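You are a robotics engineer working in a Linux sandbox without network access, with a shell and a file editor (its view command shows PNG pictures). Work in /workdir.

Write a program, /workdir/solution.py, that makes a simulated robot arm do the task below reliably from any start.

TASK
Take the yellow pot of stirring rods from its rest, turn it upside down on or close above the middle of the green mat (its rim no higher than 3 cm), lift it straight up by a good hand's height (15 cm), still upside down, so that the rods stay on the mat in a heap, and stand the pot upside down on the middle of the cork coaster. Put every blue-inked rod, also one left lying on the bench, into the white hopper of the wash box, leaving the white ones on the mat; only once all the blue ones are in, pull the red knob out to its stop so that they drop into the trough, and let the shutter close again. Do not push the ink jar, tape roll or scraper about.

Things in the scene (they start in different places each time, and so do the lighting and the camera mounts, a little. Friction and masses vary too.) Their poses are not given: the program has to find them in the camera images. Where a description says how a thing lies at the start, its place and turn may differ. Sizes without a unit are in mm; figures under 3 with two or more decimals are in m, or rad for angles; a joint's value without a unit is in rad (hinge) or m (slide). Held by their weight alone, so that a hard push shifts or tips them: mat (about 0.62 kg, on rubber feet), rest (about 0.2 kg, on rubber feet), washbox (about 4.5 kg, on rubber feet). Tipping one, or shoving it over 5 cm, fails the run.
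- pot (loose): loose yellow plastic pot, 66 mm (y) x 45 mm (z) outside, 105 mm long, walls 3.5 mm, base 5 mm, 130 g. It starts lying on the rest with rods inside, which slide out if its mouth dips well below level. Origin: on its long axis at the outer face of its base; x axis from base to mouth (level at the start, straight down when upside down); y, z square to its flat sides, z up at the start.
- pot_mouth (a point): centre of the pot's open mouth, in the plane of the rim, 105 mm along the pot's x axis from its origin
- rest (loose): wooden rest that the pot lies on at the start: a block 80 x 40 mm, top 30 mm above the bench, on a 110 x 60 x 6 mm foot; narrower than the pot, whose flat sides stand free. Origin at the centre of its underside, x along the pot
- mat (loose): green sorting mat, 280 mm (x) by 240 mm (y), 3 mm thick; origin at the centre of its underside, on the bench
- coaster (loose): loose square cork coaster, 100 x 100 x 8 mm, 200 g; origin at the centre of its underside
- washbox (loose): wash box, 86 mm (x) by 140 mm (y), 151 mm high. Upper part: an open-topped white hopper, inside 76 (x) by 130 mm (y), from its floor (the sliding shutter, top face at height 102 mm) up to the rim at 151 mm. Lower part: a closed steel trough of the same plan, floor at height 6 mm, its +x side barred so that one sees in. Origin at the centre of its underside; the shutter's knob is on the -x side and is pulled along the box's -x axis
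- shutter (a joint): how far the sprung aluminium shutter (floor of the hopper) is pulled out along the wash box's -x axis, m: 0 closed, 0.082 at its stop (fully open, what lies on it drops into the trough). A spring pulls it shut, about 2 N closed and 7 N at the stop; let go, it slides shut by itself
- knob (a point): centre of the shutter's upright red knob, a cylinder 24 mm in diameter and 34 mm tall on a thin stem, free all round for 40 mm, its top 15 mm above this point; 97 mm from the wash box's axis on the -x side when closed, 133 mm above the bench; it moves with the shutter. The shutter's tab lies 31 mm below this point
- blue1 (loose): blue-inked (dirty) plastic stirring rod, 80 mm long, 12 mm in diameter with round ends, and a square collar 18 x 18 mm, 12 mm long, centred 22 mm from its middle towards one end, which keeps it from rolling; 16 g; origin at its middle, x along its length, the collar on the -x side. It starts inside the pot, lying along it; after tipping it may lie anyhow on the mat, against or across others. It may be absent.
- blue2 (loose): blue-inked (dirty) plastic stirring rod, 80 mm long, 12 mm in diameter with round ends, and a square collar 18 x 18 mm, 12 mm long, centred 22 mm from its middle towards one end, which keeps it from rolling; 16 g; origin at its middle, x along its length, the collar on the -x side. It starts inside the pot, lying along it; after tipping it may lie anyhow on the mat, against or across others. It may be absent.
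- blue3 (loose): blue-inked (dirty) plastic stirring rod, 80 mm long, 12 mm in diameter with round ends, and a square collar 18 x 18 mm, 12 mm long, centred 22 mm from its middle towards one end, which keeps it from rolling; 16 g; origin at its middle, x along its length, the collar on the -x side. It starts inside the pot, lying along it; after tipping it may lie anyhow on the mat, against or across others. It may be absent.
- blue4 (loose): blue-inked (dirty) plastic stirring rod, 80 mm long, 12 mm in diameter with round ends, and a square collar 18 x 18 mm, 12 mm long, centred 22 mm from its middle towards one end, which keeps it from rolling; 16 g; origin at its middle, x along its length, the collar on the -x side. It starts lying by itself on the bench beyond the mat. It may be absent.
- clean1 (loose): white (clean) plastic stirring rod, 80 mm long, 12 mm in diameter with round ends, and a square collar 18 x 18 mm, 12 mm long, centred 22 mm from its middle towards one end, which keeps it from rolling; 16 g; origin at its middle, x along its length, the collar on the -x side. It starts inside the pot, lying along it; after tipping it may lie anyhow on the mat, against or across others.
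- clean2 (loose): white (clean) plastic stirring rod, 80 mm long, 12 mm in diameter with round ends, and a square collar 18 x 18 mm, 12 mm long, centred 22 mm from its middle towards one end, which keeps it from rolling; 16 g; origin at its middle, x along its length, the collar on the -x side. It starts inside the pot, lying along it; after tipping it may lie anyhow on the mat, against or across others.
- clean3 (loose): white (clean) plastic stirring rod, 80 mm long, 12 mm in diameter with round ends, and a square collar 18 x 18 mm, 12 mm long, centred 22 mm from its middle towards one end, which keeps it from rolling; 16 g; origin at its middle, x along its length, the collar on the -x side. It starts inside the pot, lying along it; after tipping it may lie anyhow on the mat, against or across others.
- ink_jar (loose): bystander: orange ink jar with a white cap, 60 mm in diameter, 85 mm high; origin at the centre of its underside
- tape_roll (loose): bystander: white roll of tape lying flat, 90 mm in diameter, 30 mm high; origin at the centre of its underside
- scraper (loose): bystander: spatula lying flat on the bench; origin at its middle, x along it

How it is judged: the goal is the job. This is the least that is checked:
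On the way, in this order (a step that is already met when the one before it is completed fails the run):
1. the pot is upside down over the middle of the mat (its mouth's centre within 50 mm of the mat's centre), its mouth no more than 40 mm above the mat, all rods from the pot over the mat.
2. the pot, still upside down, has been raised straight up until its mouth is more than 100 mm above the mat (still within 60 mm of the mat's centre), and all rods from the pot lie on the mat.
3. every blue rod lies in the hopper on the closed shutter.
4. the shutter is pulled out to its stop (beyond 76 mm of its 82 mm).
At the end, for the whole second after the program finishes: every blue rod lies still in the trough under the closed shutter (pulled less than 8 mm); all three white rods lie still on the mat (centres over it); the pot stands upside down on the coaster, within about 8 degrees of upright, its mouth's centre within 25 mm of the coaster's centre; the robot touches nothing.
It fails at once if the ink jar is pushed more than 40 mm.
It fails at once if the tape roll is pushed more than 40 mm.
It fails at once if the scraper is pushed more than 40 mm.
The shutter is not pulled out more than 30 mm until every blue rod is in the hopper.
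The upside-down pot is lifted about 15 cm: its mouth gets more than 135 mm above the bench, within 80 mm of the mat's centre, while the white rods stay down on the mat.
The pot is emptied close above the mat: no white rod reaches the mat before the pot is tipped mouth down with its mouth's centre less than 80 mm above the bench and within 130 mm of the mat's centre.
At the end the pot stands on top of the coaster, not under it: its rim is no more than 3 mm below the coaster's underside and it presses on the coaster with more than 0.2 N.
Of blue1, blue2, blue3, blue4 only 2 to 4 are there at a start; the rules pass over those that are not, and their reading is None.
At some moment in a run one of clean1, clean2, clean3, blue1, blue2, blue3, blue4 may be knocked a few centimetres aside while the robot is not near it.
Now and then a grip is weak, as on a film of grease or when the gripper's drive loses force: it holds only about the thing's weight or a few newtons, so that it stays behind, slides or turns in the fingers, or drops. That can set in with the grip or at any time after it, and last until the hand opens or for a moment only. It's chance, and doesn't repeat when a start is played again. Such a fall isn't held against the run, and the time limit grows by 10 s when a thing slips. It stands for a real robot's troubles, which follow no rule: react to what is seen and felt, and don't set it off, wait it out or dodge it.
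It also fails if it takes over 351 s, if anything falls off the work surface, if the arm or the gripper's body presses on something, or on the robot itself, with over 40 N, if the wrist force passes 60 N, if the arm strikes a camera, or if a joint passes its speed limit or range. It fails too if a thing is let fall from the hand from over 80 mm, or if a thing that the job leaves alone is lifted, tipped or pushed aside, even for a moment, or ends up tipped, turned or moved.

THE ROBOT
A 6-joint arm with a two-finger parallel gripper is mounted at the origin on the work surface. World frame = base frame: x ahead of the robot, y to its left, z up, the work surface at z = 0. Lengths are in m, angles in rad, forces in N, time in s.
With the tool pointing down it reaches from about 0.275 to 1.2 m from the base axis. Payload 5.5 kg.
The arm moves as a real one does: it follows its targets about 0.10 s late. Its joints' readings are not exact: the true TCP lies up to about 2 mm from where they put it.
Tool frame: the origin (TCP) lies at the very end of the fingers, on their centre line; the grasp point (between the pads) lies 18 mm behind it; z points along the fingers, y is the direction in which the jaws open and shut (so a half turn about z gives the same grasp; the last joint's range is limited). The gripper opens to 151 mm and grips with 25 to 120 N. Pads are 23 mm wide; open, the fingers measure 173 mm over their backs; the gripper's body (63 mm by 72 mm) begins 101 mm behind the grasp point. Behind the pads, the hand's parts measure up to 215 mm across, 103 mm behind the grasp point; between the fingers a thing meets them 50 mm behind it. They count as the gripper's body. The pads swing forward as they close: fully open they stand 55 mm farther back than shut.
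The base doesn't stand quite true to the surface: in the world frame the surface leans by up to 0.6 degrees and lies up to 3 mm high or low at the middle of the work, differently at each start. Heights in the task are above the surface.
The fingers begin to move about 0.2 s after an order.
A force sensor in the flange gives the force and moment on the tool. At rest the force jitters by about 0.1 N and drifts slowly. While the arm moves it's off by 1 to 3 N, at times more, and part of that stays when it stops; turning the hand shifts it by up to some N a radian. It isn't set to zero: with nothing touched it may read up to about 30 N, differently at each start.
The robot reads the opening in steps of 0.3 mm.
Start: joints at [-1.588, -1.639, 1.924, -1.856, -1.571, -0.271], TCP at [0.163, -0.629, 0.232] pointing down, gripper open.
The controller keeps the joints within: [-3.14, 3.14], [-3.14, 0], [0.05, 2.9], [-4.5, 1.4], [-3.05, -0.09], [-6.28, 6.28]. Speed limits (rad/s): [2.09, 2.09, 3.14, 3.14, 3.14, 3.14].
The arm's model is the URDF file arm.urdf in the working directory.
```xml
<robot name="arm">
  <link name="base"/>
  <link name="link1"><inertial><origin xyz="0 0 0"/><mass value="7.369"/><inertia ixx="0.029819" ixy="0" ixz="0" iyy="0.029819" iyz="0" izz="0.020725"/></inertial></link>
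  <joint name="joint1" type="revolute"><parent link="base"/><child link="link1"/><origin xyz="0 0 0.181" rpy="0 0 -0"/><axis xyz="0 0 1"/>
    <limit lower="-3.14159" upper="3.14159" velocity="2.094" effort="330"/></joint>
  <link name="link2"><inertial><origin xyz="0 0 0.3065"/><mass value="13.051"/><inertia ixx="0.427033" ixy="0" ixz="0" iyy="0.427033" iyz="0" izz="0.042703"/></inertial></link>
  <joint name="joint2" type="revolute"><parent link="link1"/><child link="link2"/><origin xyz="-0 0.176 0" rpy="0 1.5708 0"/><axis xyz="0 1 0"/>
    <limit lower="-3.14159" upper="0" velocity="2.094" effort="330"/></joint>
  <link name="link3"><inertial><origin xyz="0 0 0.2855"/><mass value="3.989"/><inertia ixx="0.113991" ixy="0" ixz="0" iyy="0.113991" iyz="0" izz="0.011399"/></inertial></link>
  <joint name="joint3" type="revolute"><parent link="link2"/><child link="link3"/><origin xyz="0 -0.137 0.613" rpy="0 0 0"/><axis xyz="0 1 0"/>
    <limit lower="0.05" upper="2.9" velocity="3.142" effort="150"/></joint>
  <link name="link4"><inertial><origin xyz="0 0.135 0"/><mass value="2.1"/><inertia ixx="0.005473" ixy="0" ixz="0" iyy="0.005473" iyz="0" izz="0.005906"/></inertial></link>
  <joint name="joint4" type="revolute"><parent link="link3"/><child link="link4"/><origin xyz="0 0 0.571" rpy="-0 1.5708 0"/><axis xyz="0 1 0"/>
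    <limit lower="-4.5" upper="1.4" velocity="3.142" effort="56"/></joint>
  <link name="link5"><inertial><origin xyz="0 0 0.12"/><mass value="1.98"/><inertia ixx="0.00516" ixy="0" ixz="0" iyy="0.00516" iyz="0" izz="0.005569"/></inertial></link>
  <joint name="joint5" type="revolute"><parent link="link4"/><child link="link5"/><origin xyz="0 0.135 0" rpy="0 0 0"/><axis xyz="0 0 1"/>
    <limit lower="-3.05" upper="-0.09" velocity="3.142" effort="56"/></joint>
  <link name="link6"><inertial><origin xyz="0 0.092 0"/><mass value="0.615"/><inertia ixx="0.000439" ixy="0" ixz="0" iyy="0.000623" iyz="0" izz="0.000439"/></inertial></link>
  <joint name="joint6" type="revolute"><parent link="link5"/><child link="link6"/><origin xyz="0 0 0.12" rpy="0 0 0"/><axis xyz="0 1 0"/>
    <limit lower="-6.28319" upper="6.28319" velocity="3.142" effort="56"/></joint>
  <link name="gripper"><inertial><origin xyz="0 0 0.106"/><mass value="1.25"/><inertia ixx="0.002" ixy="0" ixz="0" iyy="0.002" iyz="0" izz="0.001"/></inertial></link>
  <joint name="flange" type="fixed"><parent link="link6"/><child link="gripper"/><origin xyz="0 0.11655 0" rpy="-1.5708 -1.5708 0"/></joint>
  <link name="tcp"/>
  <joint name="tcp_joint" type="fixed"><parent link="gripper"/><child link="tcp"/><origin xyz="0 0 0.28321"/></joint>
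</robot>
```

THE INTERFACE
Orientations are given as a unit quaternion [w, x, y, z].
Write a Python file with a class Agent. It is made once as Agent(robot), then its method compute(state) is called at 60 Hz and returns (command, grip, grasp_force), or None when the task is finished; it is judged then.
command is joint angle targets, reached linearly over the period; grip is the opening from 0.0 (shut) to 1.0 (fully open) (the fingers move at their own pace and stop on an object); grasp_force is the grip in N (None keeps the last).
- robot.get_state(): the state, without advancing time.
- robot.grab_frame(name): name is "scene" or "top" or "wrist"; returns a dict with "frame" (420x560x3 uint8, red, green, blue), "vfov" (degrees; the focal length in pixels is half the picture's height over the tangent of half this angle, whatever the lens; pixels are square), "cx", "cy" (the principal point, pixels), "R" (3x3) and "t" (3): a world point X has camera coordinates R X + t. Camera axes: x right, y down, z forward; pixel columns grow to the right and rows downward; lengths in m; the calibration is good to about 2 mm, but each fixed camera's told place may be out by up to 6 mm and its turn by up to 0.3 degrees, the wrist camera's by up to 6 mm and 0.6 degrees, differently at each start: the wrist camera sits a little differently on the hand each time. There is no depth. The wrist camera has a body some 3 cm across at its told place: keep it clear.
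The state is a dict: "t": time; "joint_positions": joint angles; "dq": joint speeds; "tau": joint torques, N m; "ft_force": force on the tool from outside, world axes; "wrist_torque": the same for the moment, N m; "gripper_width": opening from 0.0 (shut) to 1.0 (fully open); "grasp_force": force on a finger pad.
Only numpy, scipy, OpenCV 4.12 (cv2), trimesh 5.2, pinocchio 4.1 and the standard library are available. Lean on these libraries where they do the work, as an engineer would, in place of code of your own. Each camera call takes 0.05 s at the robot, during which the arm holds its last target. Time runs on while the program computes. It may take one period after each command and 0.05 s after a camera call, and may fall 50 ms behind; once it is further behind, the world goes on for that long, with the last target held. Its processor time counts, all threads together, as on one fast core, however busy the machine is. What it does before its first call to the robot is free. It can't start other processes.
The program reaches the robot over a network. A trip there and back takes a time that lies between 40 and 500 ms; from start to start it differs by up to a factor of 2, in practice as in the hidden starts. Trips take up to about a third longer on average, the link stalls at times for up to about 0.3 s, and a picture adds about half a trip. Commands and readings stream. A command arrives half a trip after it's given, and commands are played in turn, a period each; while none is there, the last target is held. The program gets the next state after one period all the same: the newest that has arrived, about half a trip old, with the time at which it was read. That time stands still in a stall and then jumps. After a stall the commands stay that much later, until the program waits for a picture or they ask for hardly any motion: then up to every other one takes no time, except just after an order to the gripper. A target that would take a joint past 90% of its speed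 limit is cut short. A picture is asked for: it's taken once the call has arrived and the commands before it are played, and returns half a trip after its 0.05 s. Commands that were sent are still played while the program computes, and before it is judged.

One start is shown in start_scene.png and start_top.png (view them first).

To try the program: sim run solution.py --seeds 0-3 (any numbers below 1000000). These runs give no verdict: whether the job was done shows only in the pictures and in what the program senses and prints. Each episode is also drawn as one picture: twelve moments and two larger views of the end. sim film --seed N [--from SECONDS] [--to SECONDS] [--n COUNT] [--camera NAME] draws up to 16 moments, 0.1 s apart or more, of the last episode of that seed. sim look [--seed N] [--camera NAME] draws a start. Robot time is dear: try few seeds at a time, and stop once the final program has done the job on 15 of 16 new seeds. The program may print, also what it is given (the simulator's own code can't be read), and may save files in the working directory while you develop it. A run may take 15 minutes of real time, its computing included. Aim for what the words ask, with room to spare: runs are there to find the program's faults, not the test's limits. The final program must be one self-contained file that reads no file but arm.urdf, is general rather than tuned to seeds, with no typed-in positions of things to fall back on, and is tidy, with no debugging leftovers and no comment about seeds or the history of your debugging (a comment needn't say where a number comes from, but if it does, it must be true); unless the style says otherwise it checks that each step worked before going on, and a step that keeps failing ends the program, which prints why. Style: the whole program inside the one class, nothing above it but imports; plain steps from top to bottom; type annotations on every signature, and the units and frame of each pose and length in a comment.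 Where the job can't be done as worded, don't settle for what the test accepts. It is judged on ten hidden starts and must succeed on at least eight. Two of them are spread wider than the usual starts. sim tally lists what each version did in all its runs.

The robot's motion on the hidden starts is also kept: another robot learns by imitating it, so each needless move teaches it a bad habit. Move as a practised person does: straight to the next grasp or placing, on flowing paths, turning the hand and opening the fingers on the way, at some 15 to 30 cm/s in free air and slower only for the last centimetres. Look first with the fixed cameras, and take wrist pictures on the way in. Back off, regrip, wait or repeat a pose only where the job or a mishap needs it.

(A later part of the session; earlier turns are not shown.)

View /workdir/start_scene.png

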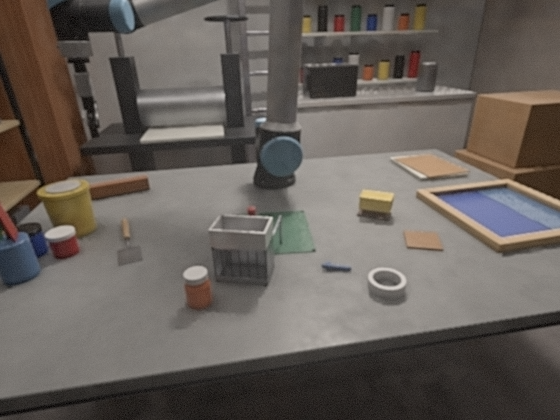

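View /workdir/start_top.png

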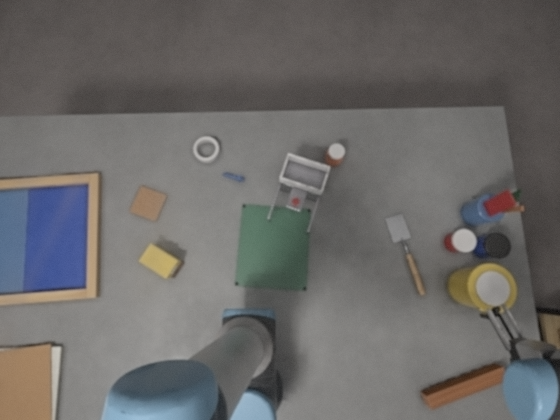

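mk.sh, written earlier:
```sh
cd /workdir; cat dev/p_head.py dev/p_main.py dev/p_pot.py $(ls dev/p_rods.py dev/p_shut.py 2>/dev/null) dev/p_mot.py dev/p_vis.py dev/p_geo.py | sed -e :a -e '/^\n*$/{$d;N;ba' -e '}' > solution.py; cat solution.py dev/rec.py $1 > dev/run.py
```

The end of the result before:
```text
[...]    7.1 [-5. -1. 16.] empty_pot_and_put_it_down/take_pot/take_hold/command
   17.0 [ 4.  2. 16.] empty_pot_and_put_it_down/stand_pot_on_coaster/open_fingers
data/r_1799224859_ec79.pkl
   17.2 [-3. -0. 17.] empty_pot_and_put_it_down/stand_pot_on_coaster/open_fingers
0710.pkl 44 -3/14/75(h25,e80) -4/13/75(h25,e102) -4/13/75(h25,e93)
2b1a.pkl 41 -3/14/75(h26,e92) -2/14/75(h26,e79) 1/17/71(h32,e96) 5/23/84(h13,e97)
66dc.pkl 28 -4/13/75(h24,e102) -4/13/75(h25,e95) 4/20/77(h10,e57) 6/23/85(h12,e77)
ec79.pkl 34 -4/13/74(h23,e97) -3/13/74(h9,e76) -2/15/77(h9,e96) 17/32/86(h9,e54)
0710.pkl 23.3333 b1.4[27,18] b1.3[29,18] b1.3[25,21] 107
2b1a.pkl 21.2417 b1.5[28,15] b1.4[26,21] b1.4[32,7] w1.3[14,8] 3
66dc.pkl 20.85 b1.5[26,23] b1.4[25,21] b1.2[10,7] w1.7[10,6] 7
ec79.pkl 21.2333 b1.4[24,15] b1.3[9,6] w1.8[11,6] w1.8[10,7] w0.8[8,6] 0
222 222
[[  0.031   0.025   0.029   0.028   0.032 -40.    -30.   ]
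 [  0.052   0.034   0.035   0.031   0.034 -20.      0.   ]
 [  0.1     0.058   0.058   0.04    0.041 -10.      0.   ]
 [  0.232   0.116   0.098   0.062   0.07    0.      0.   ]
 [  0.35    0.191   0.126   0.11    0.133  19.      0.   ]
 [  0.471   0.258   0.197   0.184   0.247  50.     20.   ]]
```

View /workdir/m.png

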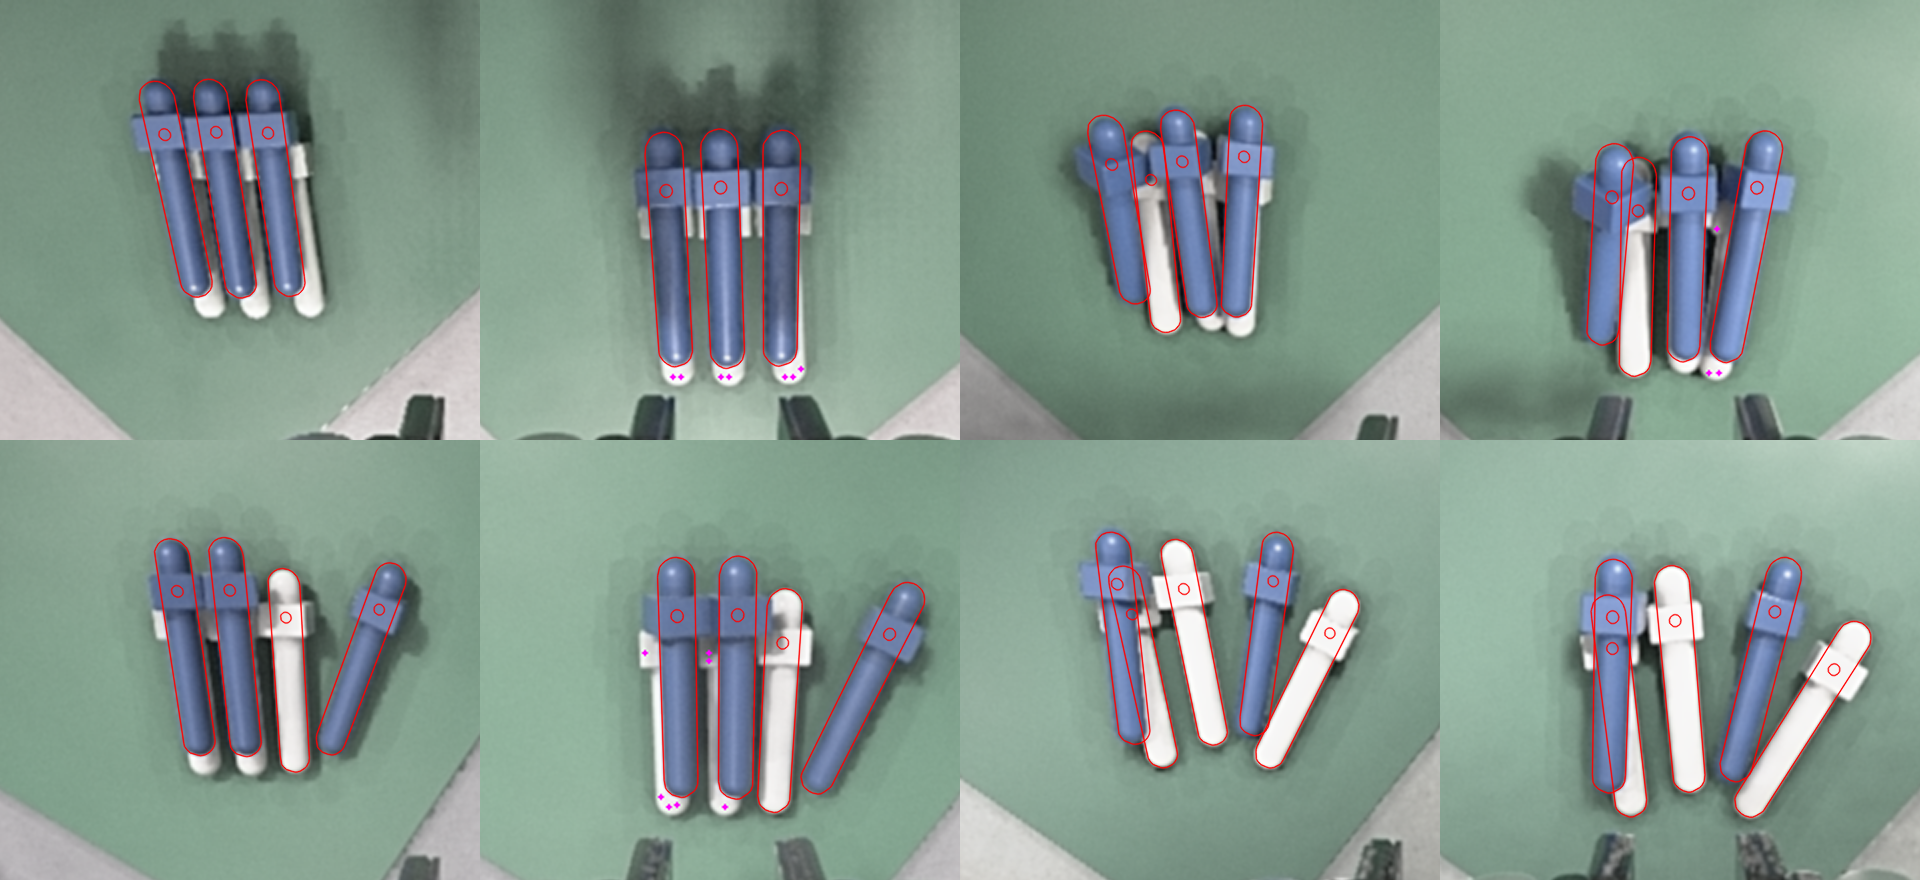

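```bash
cd /workdir && python3 - <<'E'
import sys; sys.path.insert(0,'dev'); from ed import *
rep('p_rods.py','''        Otherwise they come down beyond one end and slide along it, pushing its neighbours away.
''','''        Otherwise they come down beyond one end and slide along it, pushing its neighbours away.
        A raised rod may hide another, so the fingertips then stay above its underside.
''')
rep('p_rods.py','''        def add(cost''','''        def deepest(along: float, otherwise: float) -> float:
            """How far (m) the fingertips may go below the axis, `along` (m) from the middle."""
            span = self.rod_points(rod.ends, along + self.PAD_WIDTH * np.array([-0.5, 0.5]))
            return 0.0045 if span[:, 2].max() > rod.floor + 0.015 else otherwise

        def add(cost''')
rep('p_rods.py','depth = min(place[2] - tip, 0.012)','depth = min(place[2] - tip, deepest(along, 0.012))')
rep('p_rods.py','''            cost += 0.5 * abs(yaw - self.pose[3]) + 3 * failures + 4 * covered + doubt
''','''            raised = place[2] > rod.floor + 0.015
            cost += 0.5 * abs(yaw - self.pose[3]) + 3 * failures + 4 * covered + doubt
            cost += 3 * (raised and width > 0.012)  # a collar beneath could be gripped with it
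''')
rep('p_rods.py','margin=min(margin, play / 2), above=above, cost=cost))','margin=min(margin, play / 2), raised=raised, above=above, cost=cost))')
rep('p_rods.py','tip = lowest_tip(middle, yaw + np.pi / 2, 0.057, 0.002)','tip = max(middle[2] - deepest(0.0, 0.012), lowest_tip(middle, yaw + np.pi / 2, 0.057, 0.002))')
rep('p_rods.py','''        tip = max(middle[2] - deepest(0.0, 0.012), lowest_tip(middle, yaw + np.pi / 2, 0.057, 0.002))
''','''        tip = lowest_tip(middle, yaw + np.pi / 2, 0.057, 0.002)
        tip = max(tip, rod.ends[:, 2].min() - deepest(0.0, 0.012))
''')
rep('p_rods.py','''            tip = max(place[2] - 0.006, lowest_tip(entry, yaw, width / 2 + 0.014, 0.003))
''','''            tip = lowest_tip(entry, yaw, width / 2 + 0.014, 0.003)
            tip = max(tip, place[2] - deepest(along, 0.006))
''')
rep('p_rods.py','''            yield from self.take_hold(0.006, 0.0205)
''','''            no_collar = grasp.raised and grasp.width < 0.015  # it might be another rod's
            yield from self.take_hold(0.006, 0.0135 if no_collar else 0.0205)
''')
rep('p_head.py','''their `margin` to other rods, the
        world z `above` all rods near it, and a cost.''','''their `margin` to other rods,
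        whether it is `raised` off the floor, the world z `above` all rods near it, and a cost.''')
E
sh dev/mk.sh; awk 'length>100' solution.py; mv data/r_* data/old/; for s in 303 10 104; do sim run dev/run.py --seeds $s > o$s.txt & done; wait; cat o303.txt o10.txt o104.txt | grep -v "inhand\|box shift"; rm o*.txt; python3 dev/pk.py data/r_*;  python3 dev/t4.py 0 99 data/r_* >/dev/null; cp m.png m2.png; python3 dev/ends.py 303 10 104
```

View /workdir/m2.png

View /workdir/m.png

```text
seed 303: ran (68.59 s, 0.71 s of it while the program computed)
  peaks (forces smoothed over 0.04 s; joint_speed as a share of its limit): {'wrist_N': 22.99, 'joint_speed': 0.74}
  printed:
    data/r_1799225022_34ad.pkl
    18.8 creep hit, left [ 0.   0.  -9.9  0.   0. ]
    23.3 rods 2 b1.5[28,13] b1.5[28,6] b1.2[30,6] w0.9[9,6] w1.1[10,6] clutter 161
    23.3 pick blue cost 11.3 along 22 open 18 tip 11.2 margin 3.0 slide True lean 0.0
    26.9   width 9.2
    33.1 rods 2 b1.4[30,6] b1.3[28,6] w1.7[13,6] w1.1[9,8] clutter 34
    33.1 pick blue cost 3.6 along -35 open 24 tip 31.0 margin 4.0 slide False lean 0.0
    35.3   width 8.1
    41.6 rods 2 b1.4[29,6] w1.8[11,6] w1.7[9,7] w1.0[9,8] clutter 37
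    41.6 pick blue cost 3.6 along -34 open 24 tip 31.9 margin 4.0 slide False lean 0.0
    43.8   width 7.9
    49.8 rods 1 b1.4[10,6] clutter 0
    49.8 pick blue cost 1.5 along -2 open 24 tip 2.3 margin 4.0 slide False lean 0.0
    51.9   width 9.2
    52.8 s: the blue rod is not held; looking for it.
    54.2 rods 1 b1.4[9,6] clutter 0
    54.2 pick blue cost 1.9 along 5 open 24 tip 2.3 margin 4.0 slide False lean 0.0
    56.0   width 9.2
    64.2 creep hit, left [-6.7  2.4 -0.  -0.   0. ]
    67.0 s: done; the blue rods are in the trough and the pot stands on the coaster.
seed 303 drawn, picture: /workdir/pics/film_62_303.png
1 run
seed 10: ran (63.47 s, 0.76 s of it while the program computed)
  peaks (forces smoothed over 0.04 s; joint_speed as a share of its limit): {'wrist_N': 18.36, 'joint_speed': 0.72}
  printed:
    data/r_1799225022_7036.pkl
    17.2 creep hit, left [ -0.    0.  -12.5   0.   -0. ]
    21.3 rods 2 b1.5[30,14] b1.5[27,12] b1.4[29,6] w1.1[9,7] clutter 20
    21.3 pick blue cost 11.3 along 22 open 18 tip 12.0 margin 3.0 slide True lean 0.0
    24.9   width 9.4
    32.0 rods 2 b1.5[25,21] b1.3[31,6] w1.7[13,6] w1.2[11,6] clutter 12
    32.0 pick blue cost 3.6 along -41 open 24 tip 21.7 margin 4.0 slide False lean 0.0
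    34.6   width 8.4
    41.8 rods 2 b0.7[9,9] w1.8[9,6] w1.5[20,6] clutter 32
    41.8 pick blue cost 17.3 along 24 open 18 tip 2.9 margin 3.0 slide True lean 0.0
    45.0   width 9.4
    46.0 s: the blue rod is not held; looking for it.
    48.4 rods 2 b1.3[30,7] w1.8[9,6] w1.6[9,6] w1.4[13,8] clutter 0
    48.4 pick blue cost 3.6 along -34 open 24 tip 32.7 margin 4.0 slide False lean 0.0
    50.7   width 7.6
    59.1 creep hit, left [-6.5  1.7 -0.   0.   0. ]
    61.9 s: done; the blue rods are in the trough and the pot stands on the coaster.
seed 10 drawn, picture: /workdir/pics/film_63_10.png
1 run
seed 104: ran (58.33 s, 0.74 s of it while the program computed)
  peaks (forces smoothed over 0.04 s; joint_speed as a share of its limit): {'wrist_N': 13.35, 'joint_speed': 0.65}
  printed:
    data/r_1799225022_4856.pkl
    16.8 creep hit, left [  0.    0.  -12.6  -0.    0. ]
    20.8 rods 2 b1.4[29,16] b1.3[28,18] b1.3[29,6] w1.1[11,6] clutter 0
    20.8 pick blue cost 10.8 along 23 open 18 tip 13.9 margin 3.0 slide True lean 0.0
    24.0   width 9.2
    30.0 rods 2 b1.1[12,31] b1.2[30,8] w1.7[10,6] w1.1[9,6] w0.9[10,6] clutter 0
    30.0 pick blue cost 2.8 along -17 open 34 tip 8.0 margin 4.0 slide False lean 0.0
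    32.6   width 16.0
    38.5 rods 2 b1.2[29,7] w1.7[9,7] w1.7[10,6] w1.0[11,6] clutter 0
    38.5 pick blue cost 3.6 along -34 open 24 tip 32.1 margin 4.0 slide False lean 0.0
    40.5   width 7.9
    45.8 rods 1 b1.4[11,6] w1.8[9,6] w1.5[9,26] w1.5[9,32] clutter 0
    45.8 pick blue cost 1.6 along -2 open 24 tip 2.3 margin 4.0 slide False lean 0.0
    47.6   width 9.2
    54.2 creep hit, left [-10.3   1.5  -0.   -0.    0. ]
    56.8 s: done; the blue rods are in the trough and the pot stands on the coaster.
seed 104 drawn, picture: /workdir/pics/film_64_104.png
1 run
data/r_1799225022_34ad.pkl
   19.1 [ 3.  4. 32.] empty_pot_and_put_it_down/stand_pot_on_coaster/open_fingers
   64.4 [19. -5. -7.] work_shutter/pull_knob/wait
data/r_1799225022_4856.pkl
   7.1 [-6. -2. 16.] empty_pot_and_put_it_down/take_pot/take_hold/command
   17.0 [ 3.  1. 16.] empty_pot_and_put_it_down/stand_pot_on_coaster/open_fingers
data/r_1799225022_7036.pkl
   59.3 [18. -4. -8.] work_shutter/pull_knob/wait
```

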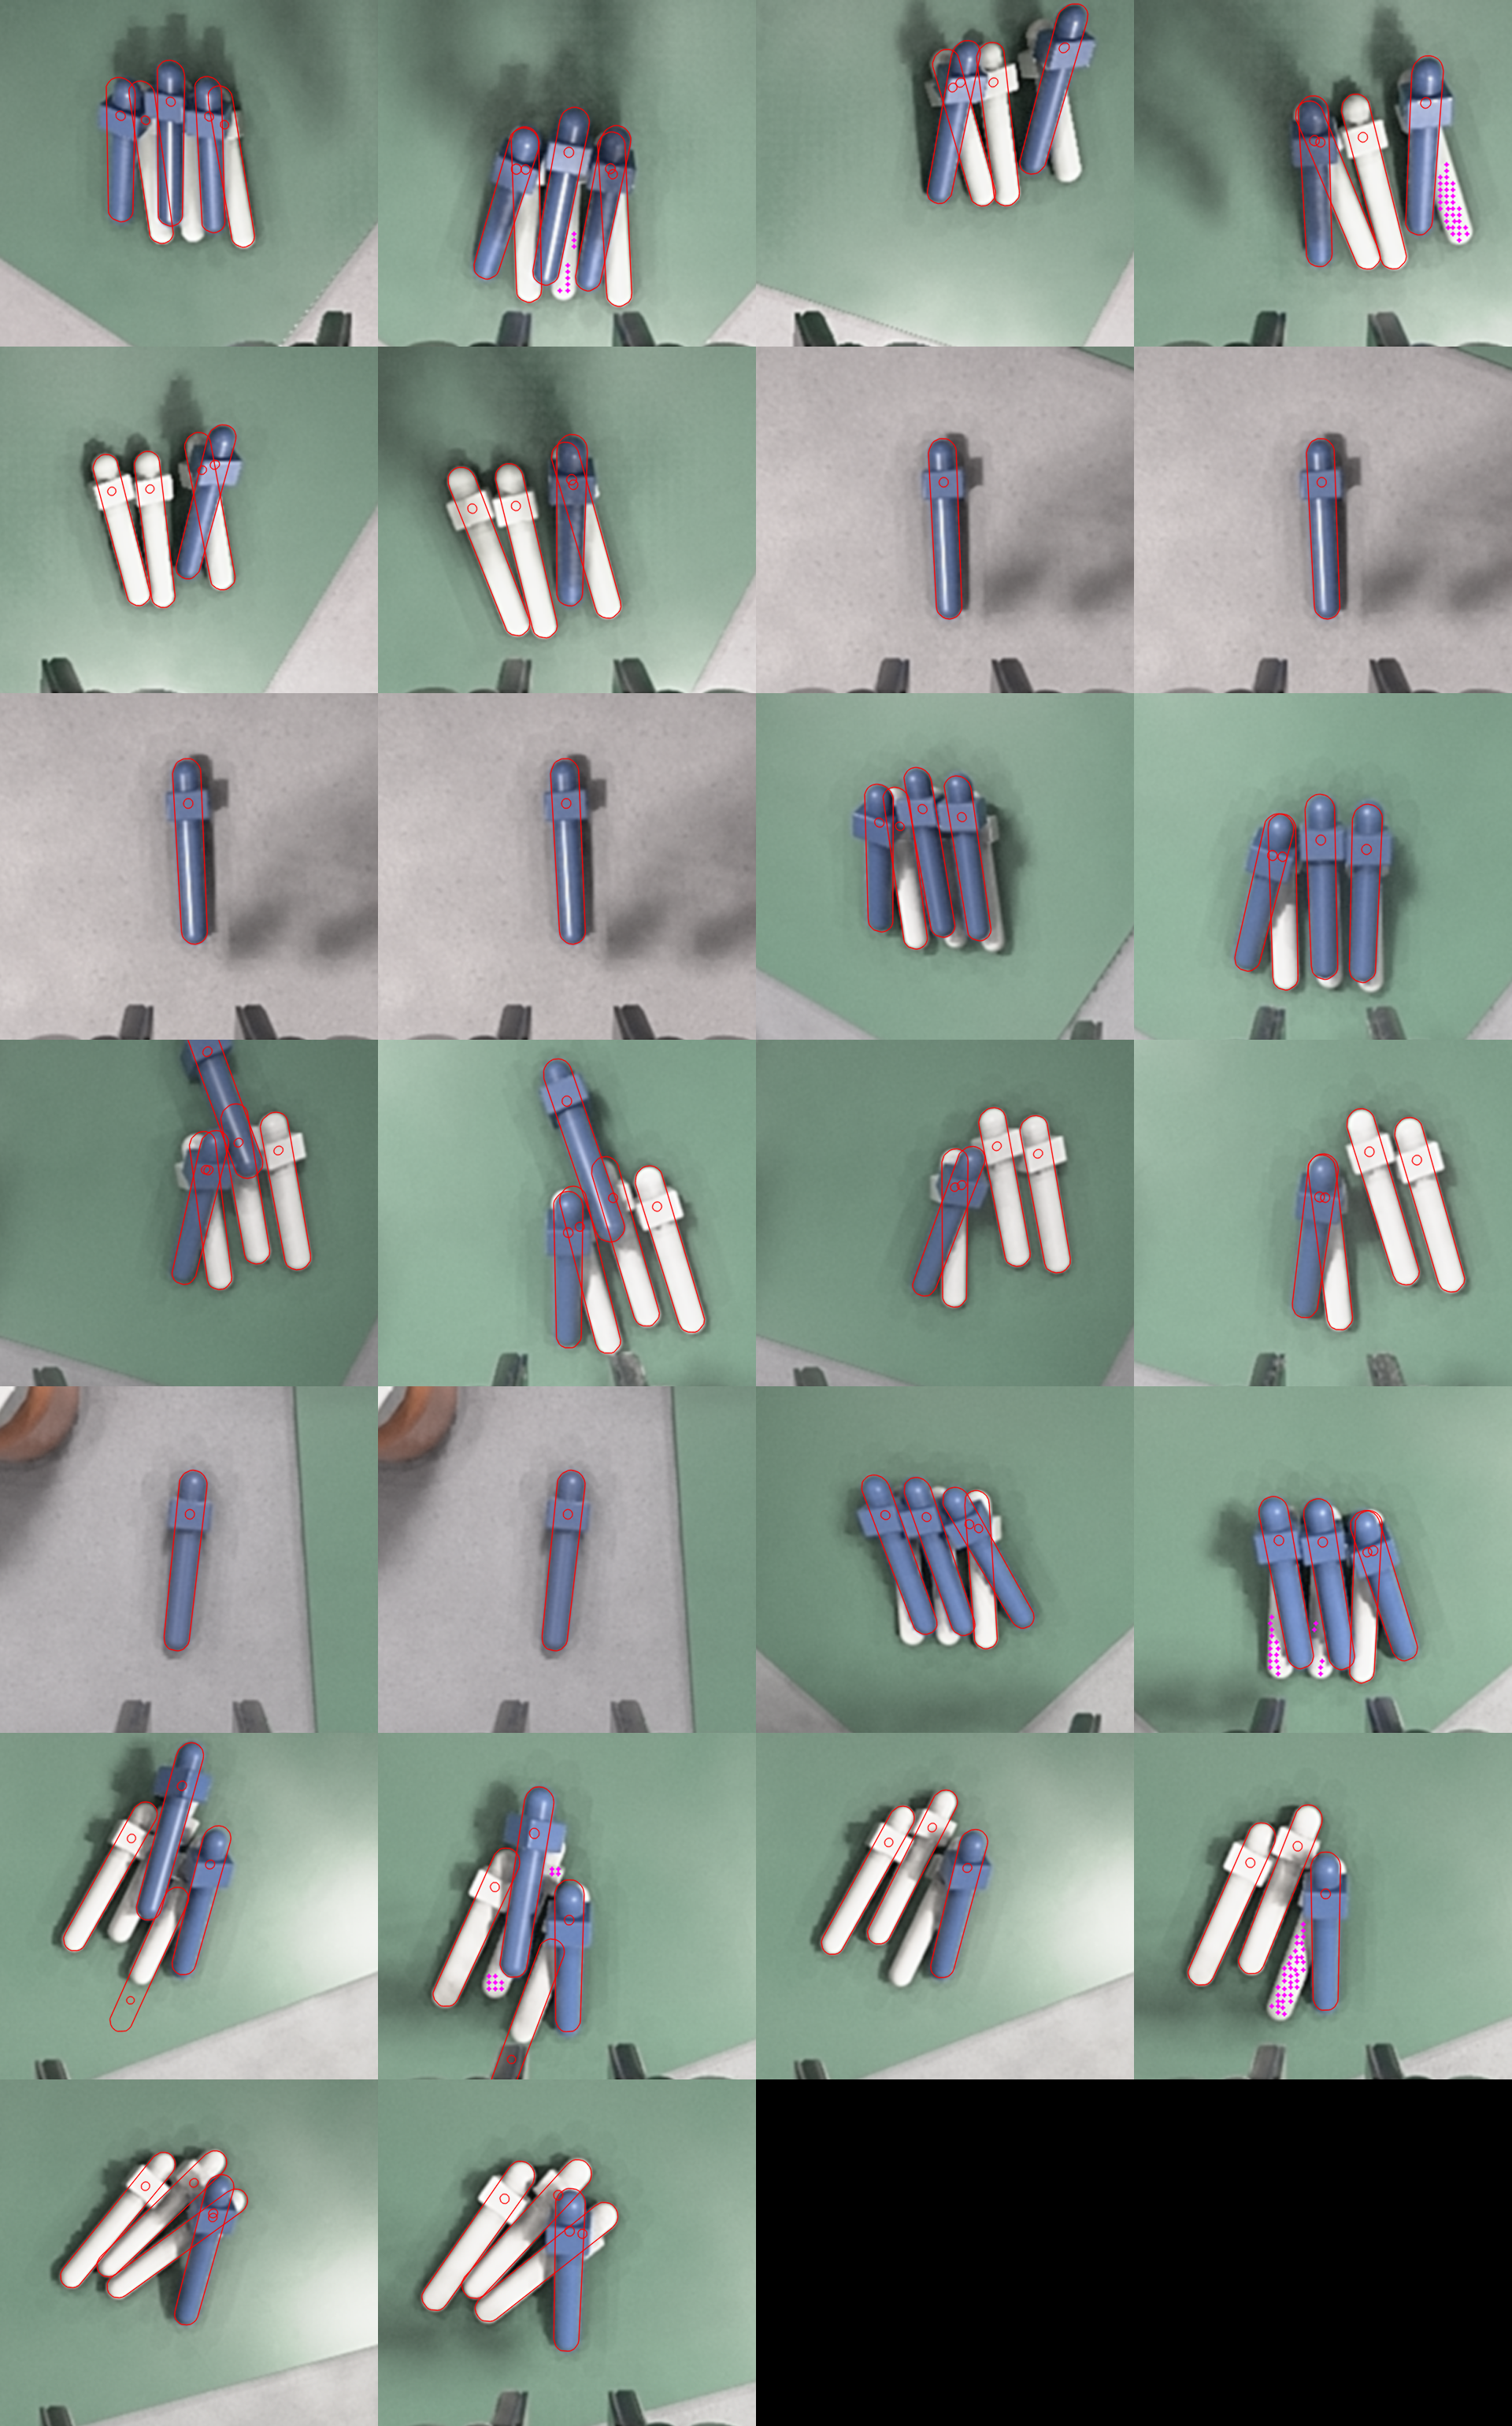

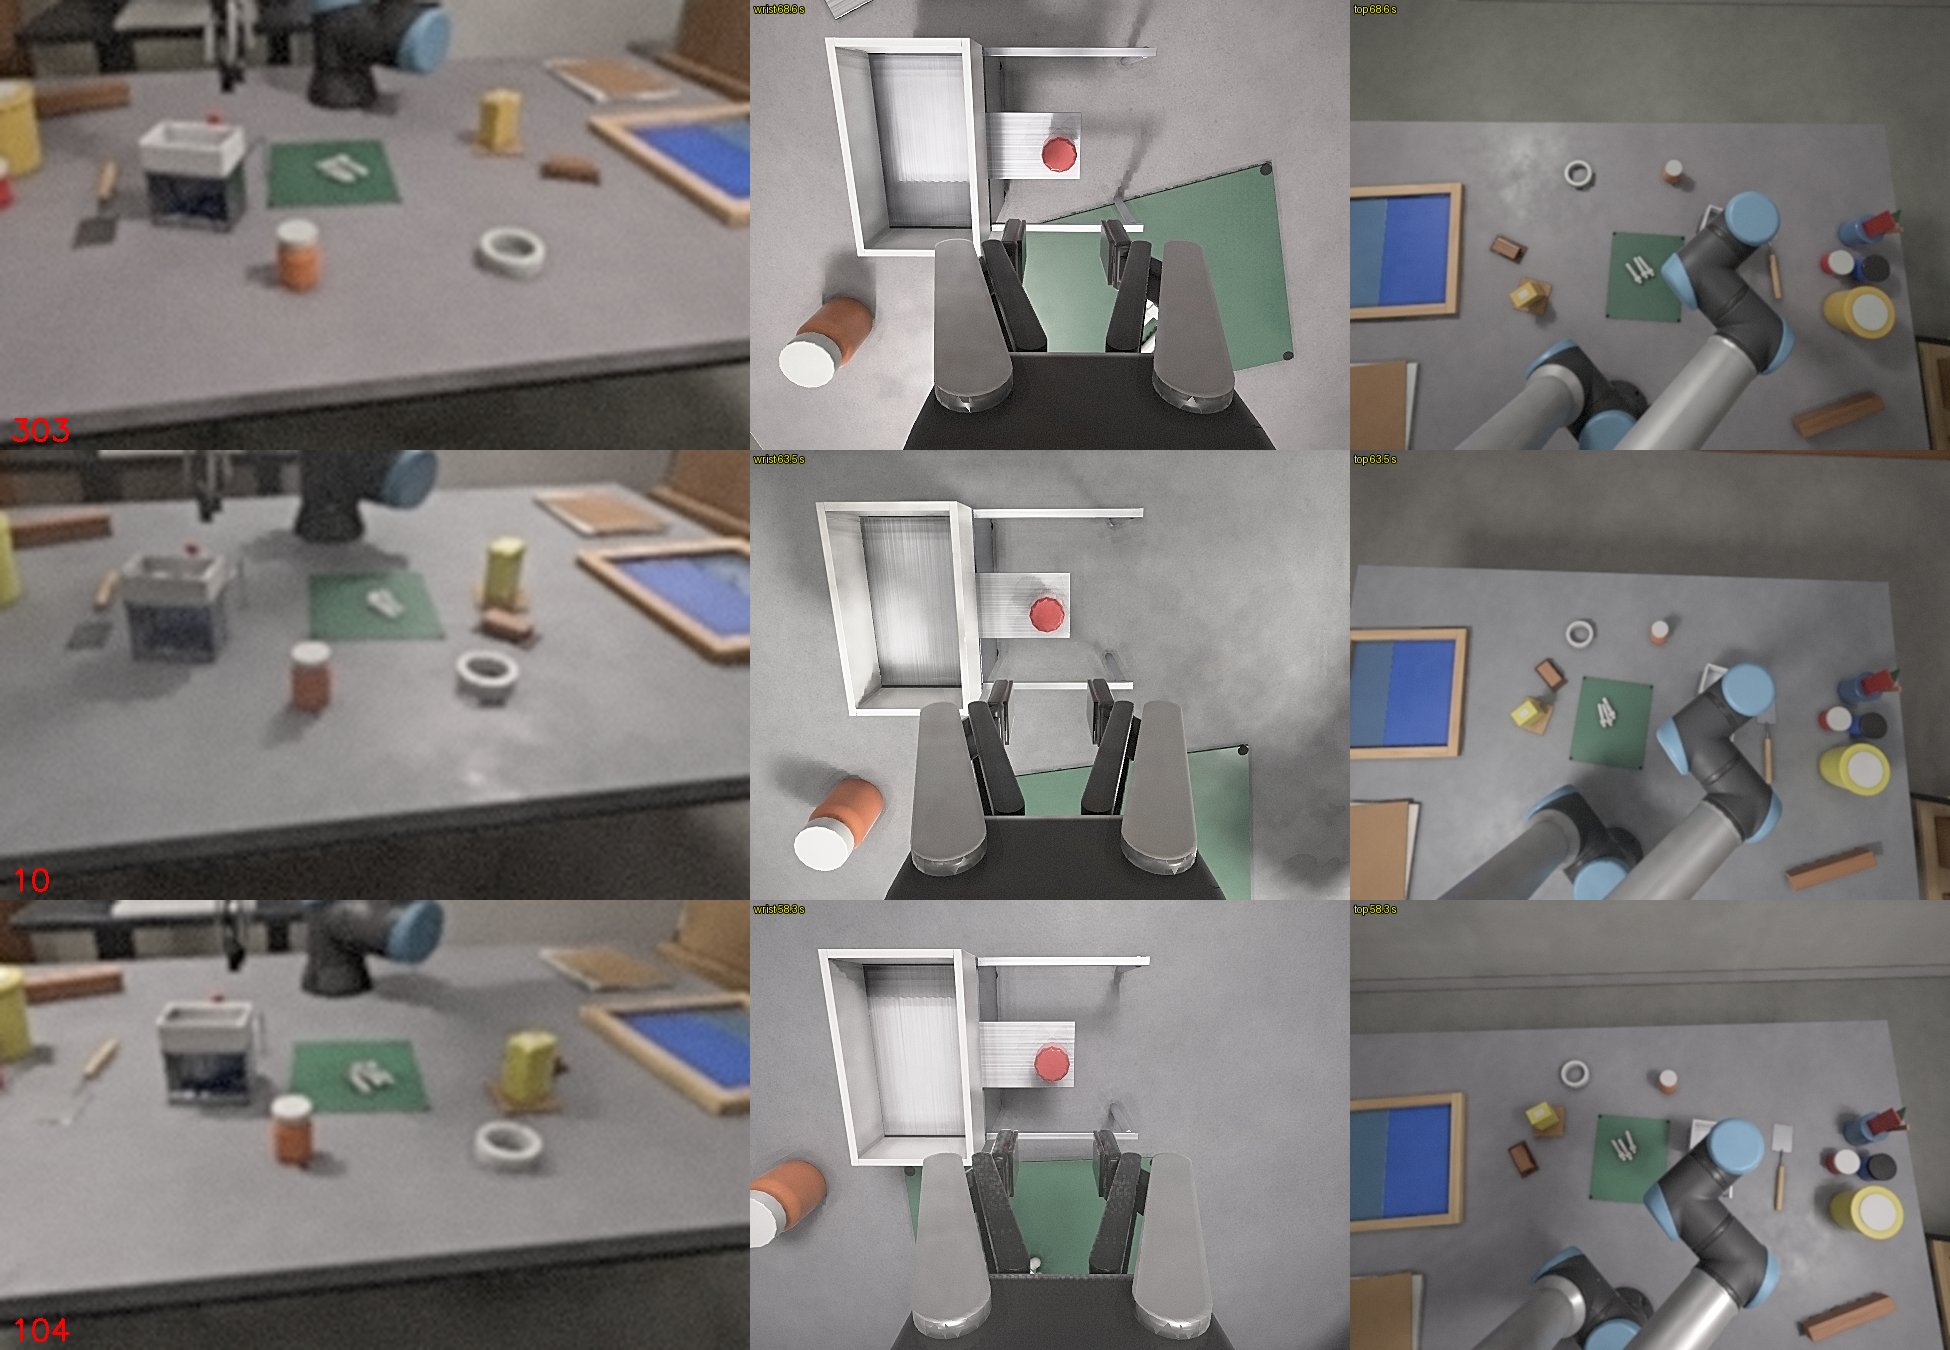

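```bash
cd /workdir && python3 dev/fl.py data/r_*34ad* 51.5 52.6 3; python3 dev/fl.py data/r_*34ad* 55.7 56.6 4; echo; python3 dev/fl.py data/r_*7036* 44.8 45.8 4; echo; python3 dev/fl.py data/old/r_*ca97* 37.6 38.5 4
```

```text
51.52 [587.8 109.    1.2] [107.   0.] | [587.6 109.    1.5] 0.0 [-9.9 14.   8.4] 23.9 0.0 ['take_hold', 'command']
51.58 [587.8 109.    1.2] [107.   0.] | [587.6 109.    1.2] 0.0 [-9.9 13.7  8.5] 23.9 0.0 ['take_hold', 'command']
51.62 [587.8 109.    1.2] [107.   0.] | [587.7 108.9   1.2] 0.0 [-10.   14.    8.8] 23.9 0.0 ['take_hold', 'command']
51.68 [587.8 109.    1.2] [107.   0.] | [587.7 109.    1.2] 0.0 [-9.9 14.1  8.9] 23.9 0.0 ['take_hold', 'command']
51.73 [587.8 109.    1.2] [107.   0.] | [587.8 108.9   1.2] 0.0 [-10.   14.    8.7] 18.8 0.0 ['take_hold', 'command']
51.78 [587.8 109.    1.2] [107.   0.] | [587.8 109.    1.2] 0.0 [-10.6  14.   12.2] 11.2 6.9 ['take_hold', 'command']
51.82 [587.8 109.    1.4] [107.   0.] | [588.  109.    1.4] -0.0 [-9.9 14.4 13.5] 9.2 25.6 ['take_hold', 'command']
51.88 [587.8 109.    1.4] [107.   0.] | [588.1 109.    1.5] -0.0 [-10.2  14.4  12.2] 9.2 25.6 ['take_hold', 'command']
51.93 [587.8 109.    1.4] [107.   0.] | [588.1 109.    1.5] -0.0 [-10.2  14.3  12.2] 9.2 25.6 ['move', 'command']
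51.98 [587.8 109.    1.7] [107.   0.] | [588.1 108.9   1.5] -0.0 [-9.5 13.9 10.5] 9.2 25.5 ['move', 'command']
52.02 [587.8 109.    2.6] [107.   0.] | [588.  108.9   1.5] -0.0 [-9.7 14.   8.7] 9.7 22.5 ['move', 'command']
52.06 [587.8 109.    4.7] [107.   0.] | [587.9 108.9   1.5] -0.0 [-10.   14.1   8.2] 11.4 4.8 ['move', 'command']
52.13 [587.8 109.    8.1] [107.   0.] | [587.8 109.    1.4] -0.0 [-9.8 13.7  8.4] 12.0 1.0 ['move', 'command']
52.18 [587.8 109.   12.9] [107.   0.] | [587.8 109.    1.5] -0.0 [-9.9 14.   8.2] 12.0 1.0 ['move', 'command']
52.23 [587.8 108.9  18.5] [107.   0.] | [587.7 109.    1.8] 0.0 [-10.   13.8   7.8] 12.0 1.0 ['move', 'command']
52.28 [587.7 108.5  24.5] [107.   0.] | [587.6 109.    2.8] 0.0 [-9.8 14.2  7.3] 12.0 0.9 ['move', 'command']
52.33 [587.6 106.7  30.8] [107.   0.] | [587.5 109.    4.9] 0.0 [-9.6 13.9  6.7] 12.0 0.9 ['move', 'command']
52.38 [587.2 102.7  37.4] [107.   0.] | [587.5 109.    7.6] 0.0 [-9.6 13.4  7.9] 10.9 1.0 ['move', 'command']
52.42 [586.5  96.1  44.4] [106.   0.] | [587.5 109.   12. ] 0.0 [-9.1 13.1  7.3] 2.5 0.0 ['move', 'command']
52.48 [585.6  87.1  51.6] [106.   0.] | [587.6 108.8  18.2] 0.0 [-9.1 13.2  8.1] 0.0 0.0 ['move', 'command']
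52.52 [584.7  77.5  58.4] [105.   0.] | [587.6 108.3  23.2] 0.0 [-9.2 14.8  7.2] 0.0 0.0 ['move', 'command']
52.58 [583.8  69.1  64.1] [104.   0.] | [587.4 106.1  30.5] 0.0 [-9.9 15.6  7.5] 0.0 0.0 ['move', 'command']
55.74 [585.5 115.5   1.2] [107.   0.] | [585.5 115.5   1.2] 0.0 [-9.8 13.9  8.7] 23.9 0.0 ['take_hold', 'command']
55.78 [585.5 115.5   1.2] [107.   0.] | [585.5 115.5   1.2] 0.0 [-9.8 13.8  8.7] 23.9 0.0 ['take_hold', 'command']
55.88 [585.5 115.5   1.2] [107.   0.] | [585.5 115.5   1.2] 0.0 [-9.8 14.   8.7] 12.5 0.0 ['take_hold', 'command']
55.92 [585.5 115.5   1.8] [107.   0.] | [585.8 115.5   1.4] -0.0 [-9.6 14.3 13.3] 9.2 25.7 ['take_hold', 'command']
56.01 [585.5 115.5   1.8] [107.   0.] | [585.8 115.5   1.5] -0.0 [-10.   14.3  11.9] 9.2 25.6 ['move', 'command']
56.06 [585.5 115.5   2. ] [107.   0.] | [585.9 115.5   1.5] -0.0 [-10.  14.  12.] 9.2 25.6 ['move', 'command']
56.13 [585.5 115.5   3. ] [107.   0.] | [585.7 115.5   1.6] -0.0 [-9.9 13.6  8.5] 9.2 25.2 ['move', 'command']
56.21 [585.5 115.5   6.1] [107.   0.] | [585.6 115.5   1.8] -0.0 [-9.9 13.8  8.4] 9.2 25.2 ['move', 'command']
56.27 [585.5 115.5  11.6] [107.   0.] | [585.5 115.5   1.8] -0.0 [-9.8 13.7  8.3] 9.2 25.2 ['move', 'command']
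56.33 [585.5 115.4  18.9] [107.   0.] | [585.4 115.5   2.1] 0.0 [-10.1  13.5   7.9] 9.2 25.2 ['move', 'command']
56.41 [585.4 114.2  27. ] [107.   0.] | [585.3 115.5   3.8] 0.0 [-9.6 13.2  7.2] 9.2 25.2 ['move', 'command']
56.47 [585.  109.7  35.7] [106.   0.] | [585.2 115.5   6.8] 0.0 [-10.   13.9   6.7] 9.2 25.2 ['move', 'command']
56.54 [584.2 100.6  45.2] [106.   0.] | [585.2 115.5  13.2] 0.0 [-8.8 13.9  7.2] 9.2 25.2 ['move', 'command']

44.85 [445.6  83.6   9.3] [67.  0.] | [445.6  83.6   9.3] 0.0 [ 6.3 28.8 15.9] 15.5 0.0 ['take_hold', 'command']
44.91 [445.6  83.6   9.3] [67.  0.] | [445.6  83.6   9.3] 0.0 [ 6.  28.6 17.7] 9.4 26.3 ['take_hold', 'command']
44.98 [445.6  83.6   9.3] [67.  0.] | [445.7  83.6   9.4] 0.0 [ 6.2 28.9 17.2] 9.4 26.2 ['move', 'command']
45.05 [445.6  83.6   9.4] [67.  0.] | [445.7  83.6   9.4] 0.0 [ 6.  28.7 17.1] 9.4 26.2 ['move', 'command']
45.12 [445.6  83.6  10.4] [67.  0.] | [445.7  83.6   9.4] 0.0 [ 6.  28.8 15.8] 11.4 6.3 ['move', 'command']
45.17 [445.6  83.6  13.5] [67.  0.] | [445.6  83.6   9.3] 0.0 [ 6.  28.9 15.8] 12.0 1.2 ['move', 'command']
45.23 [445.6  83.6  19. ] [67.  0.] | [445.6  83.6   9.3] 0.0 [ 6.1 28.9 15.7] 12.0 0.5 ['move', 'command']
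45.32 [445.6  83.6  26.3] [67.  0.] | [445.5  83.6   9.7] -0.0 [ 6.1 28.8 15.4] 12.0 0.5 ['move', 'command']
45.38 [445.6  83.6  34.3] [67.  0.] | [445.4  83.6  11.2] -0.0 [ 5.7 28.3 14.8] 12.0 0.5 ['move', 'command']
45.45 [445.7  83.2  42.3] [67.  0.] | [445.3  83.7  14.9] -0.0 [ 6.5 28.4 15.1] 12.0 0.4 ['move', 'command']
45.52 [446.4  80.8  50.6] [67.  0.] | [445.3  83.6  20.7] -0.0 [ 6.  28.6 15.2] 11.7 0.4 ['move', 'command']
45.58 [448.2  74.3  59.4] [67.  0.] | [445.4  83.6  27. ] -0.0 [ 6.7 28.6 16.2] 4.6 0.1 ['move', 'command']
45.65 [451.2  63.4  68.7] [67.  0.] | [445.6  83.5  35.9] -0.0 [ 6.1 29.5 16.8] 0.0 0.0 ['move', 'command']
45.72 [454.5  51.2  77.2] [68.  0.] | [445.9  82.5  44. ] 0.0 [ 5.6 29.4 15.4] 0.0 0.0 ['move', 'command']
45.78 [457.1  41.8  83.3] [68.  0.] | [446.8  78.9  52.5] 0.0 [ 4.8 31.7 15.5] 0.0 0.0 ['move', 'command']

37.62 [667.6 -23.3   2.2] [82.  0.] | [667.5 -23.3   2.2] 0.0 [-3.1 37.7 10.4] 23.4 0.0 ['pick_up', 'take_hold']
37.68 [667.6 -23.3   2.2] [82.  0.] | [667.6 -23.3   2.2] 0.0 [-3.1 37.7 10.4] 13.7 0.0 ['pick_up', 'take_hold']
37.75 [667.6 -23.3   2.2] [82.  0.] | [667.9 -23.4   2.5] -0.0 [-3.2 37.8 13.1] 9.2 25.6 ['pick_up', 'take_hold']
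37.82 [667.6 -23.3   2.2] [82.  0.] | [667.8 -23.4   2.5] -0.0 [-3.  37.9 13.2] 9.2 25.6 ['move', 'command']
37.88 [667.6 -23.3   2.5] [82.  0.] | [667.8 -23.4   2.4] -0.0 [-3.2 37.8 12.6] 9.2 25.6 ['move', 'command']
37.95 [667.6 -23.3   3.9] [82.  0.] | [667.7 -23.4   2.4] -0.0 [-3.3 37.6  9.9] 11.4 5.0 ['move', 'command']
38.02 [667.6 -23.3   7.6] [82.  0.] | [667.6 -23.3   2.3] -0.0 [-3.  37.8 10. ] 12.0 0.9 ['move', 'command']
38.08 [667.6 -23.3  13.7] [82.  0.] | [667.4 -23.3   2.8] 0.0 [-3.4 37.6  9.6] 12.0 0.4 ['move', 'command']
38.15 [667.5 -23.5  21.3] [82.  0.] | [667.3 -23.3   4.8] 0.0 [-2.8 37.6  8.7] 12.0 0.4 ['move', 'command']
38.22 [666.9 -24.8  29.7] [83.  0.] | [667.3 -23.3   9. ] 0.0 [-3.  37.4  8.6] 11.4 0.0 ['move', 'command']
38.28 [664.9 -29.   39.3] [83.  0.] | [667.3 -23.3  15.3] 0.0 [-3.1 37.3  8.8] 1.0 0.0 ['move', 'command']
38.35 [661.2 -36.7  49.9] [83.  0.] | [667.1 -23.8  23. ] 0.0 [-2.6 38.   9.4] -0.0 0.0 ['move', 'command']
38.42 [657.  -45.5  59.7] [83.  0.] | [666.2 -26.   31.7] 0.0 [-2.6 37.8  9.2] -0.0 0.0 ['move', 'command']
38.48 [653.9 -52.1  66.4] [84.  0.] | [663.8 -31.1  41.6] 0.0 [-3.2 39.3 10.4] -0.0 0.0 ['move', 'command']
```

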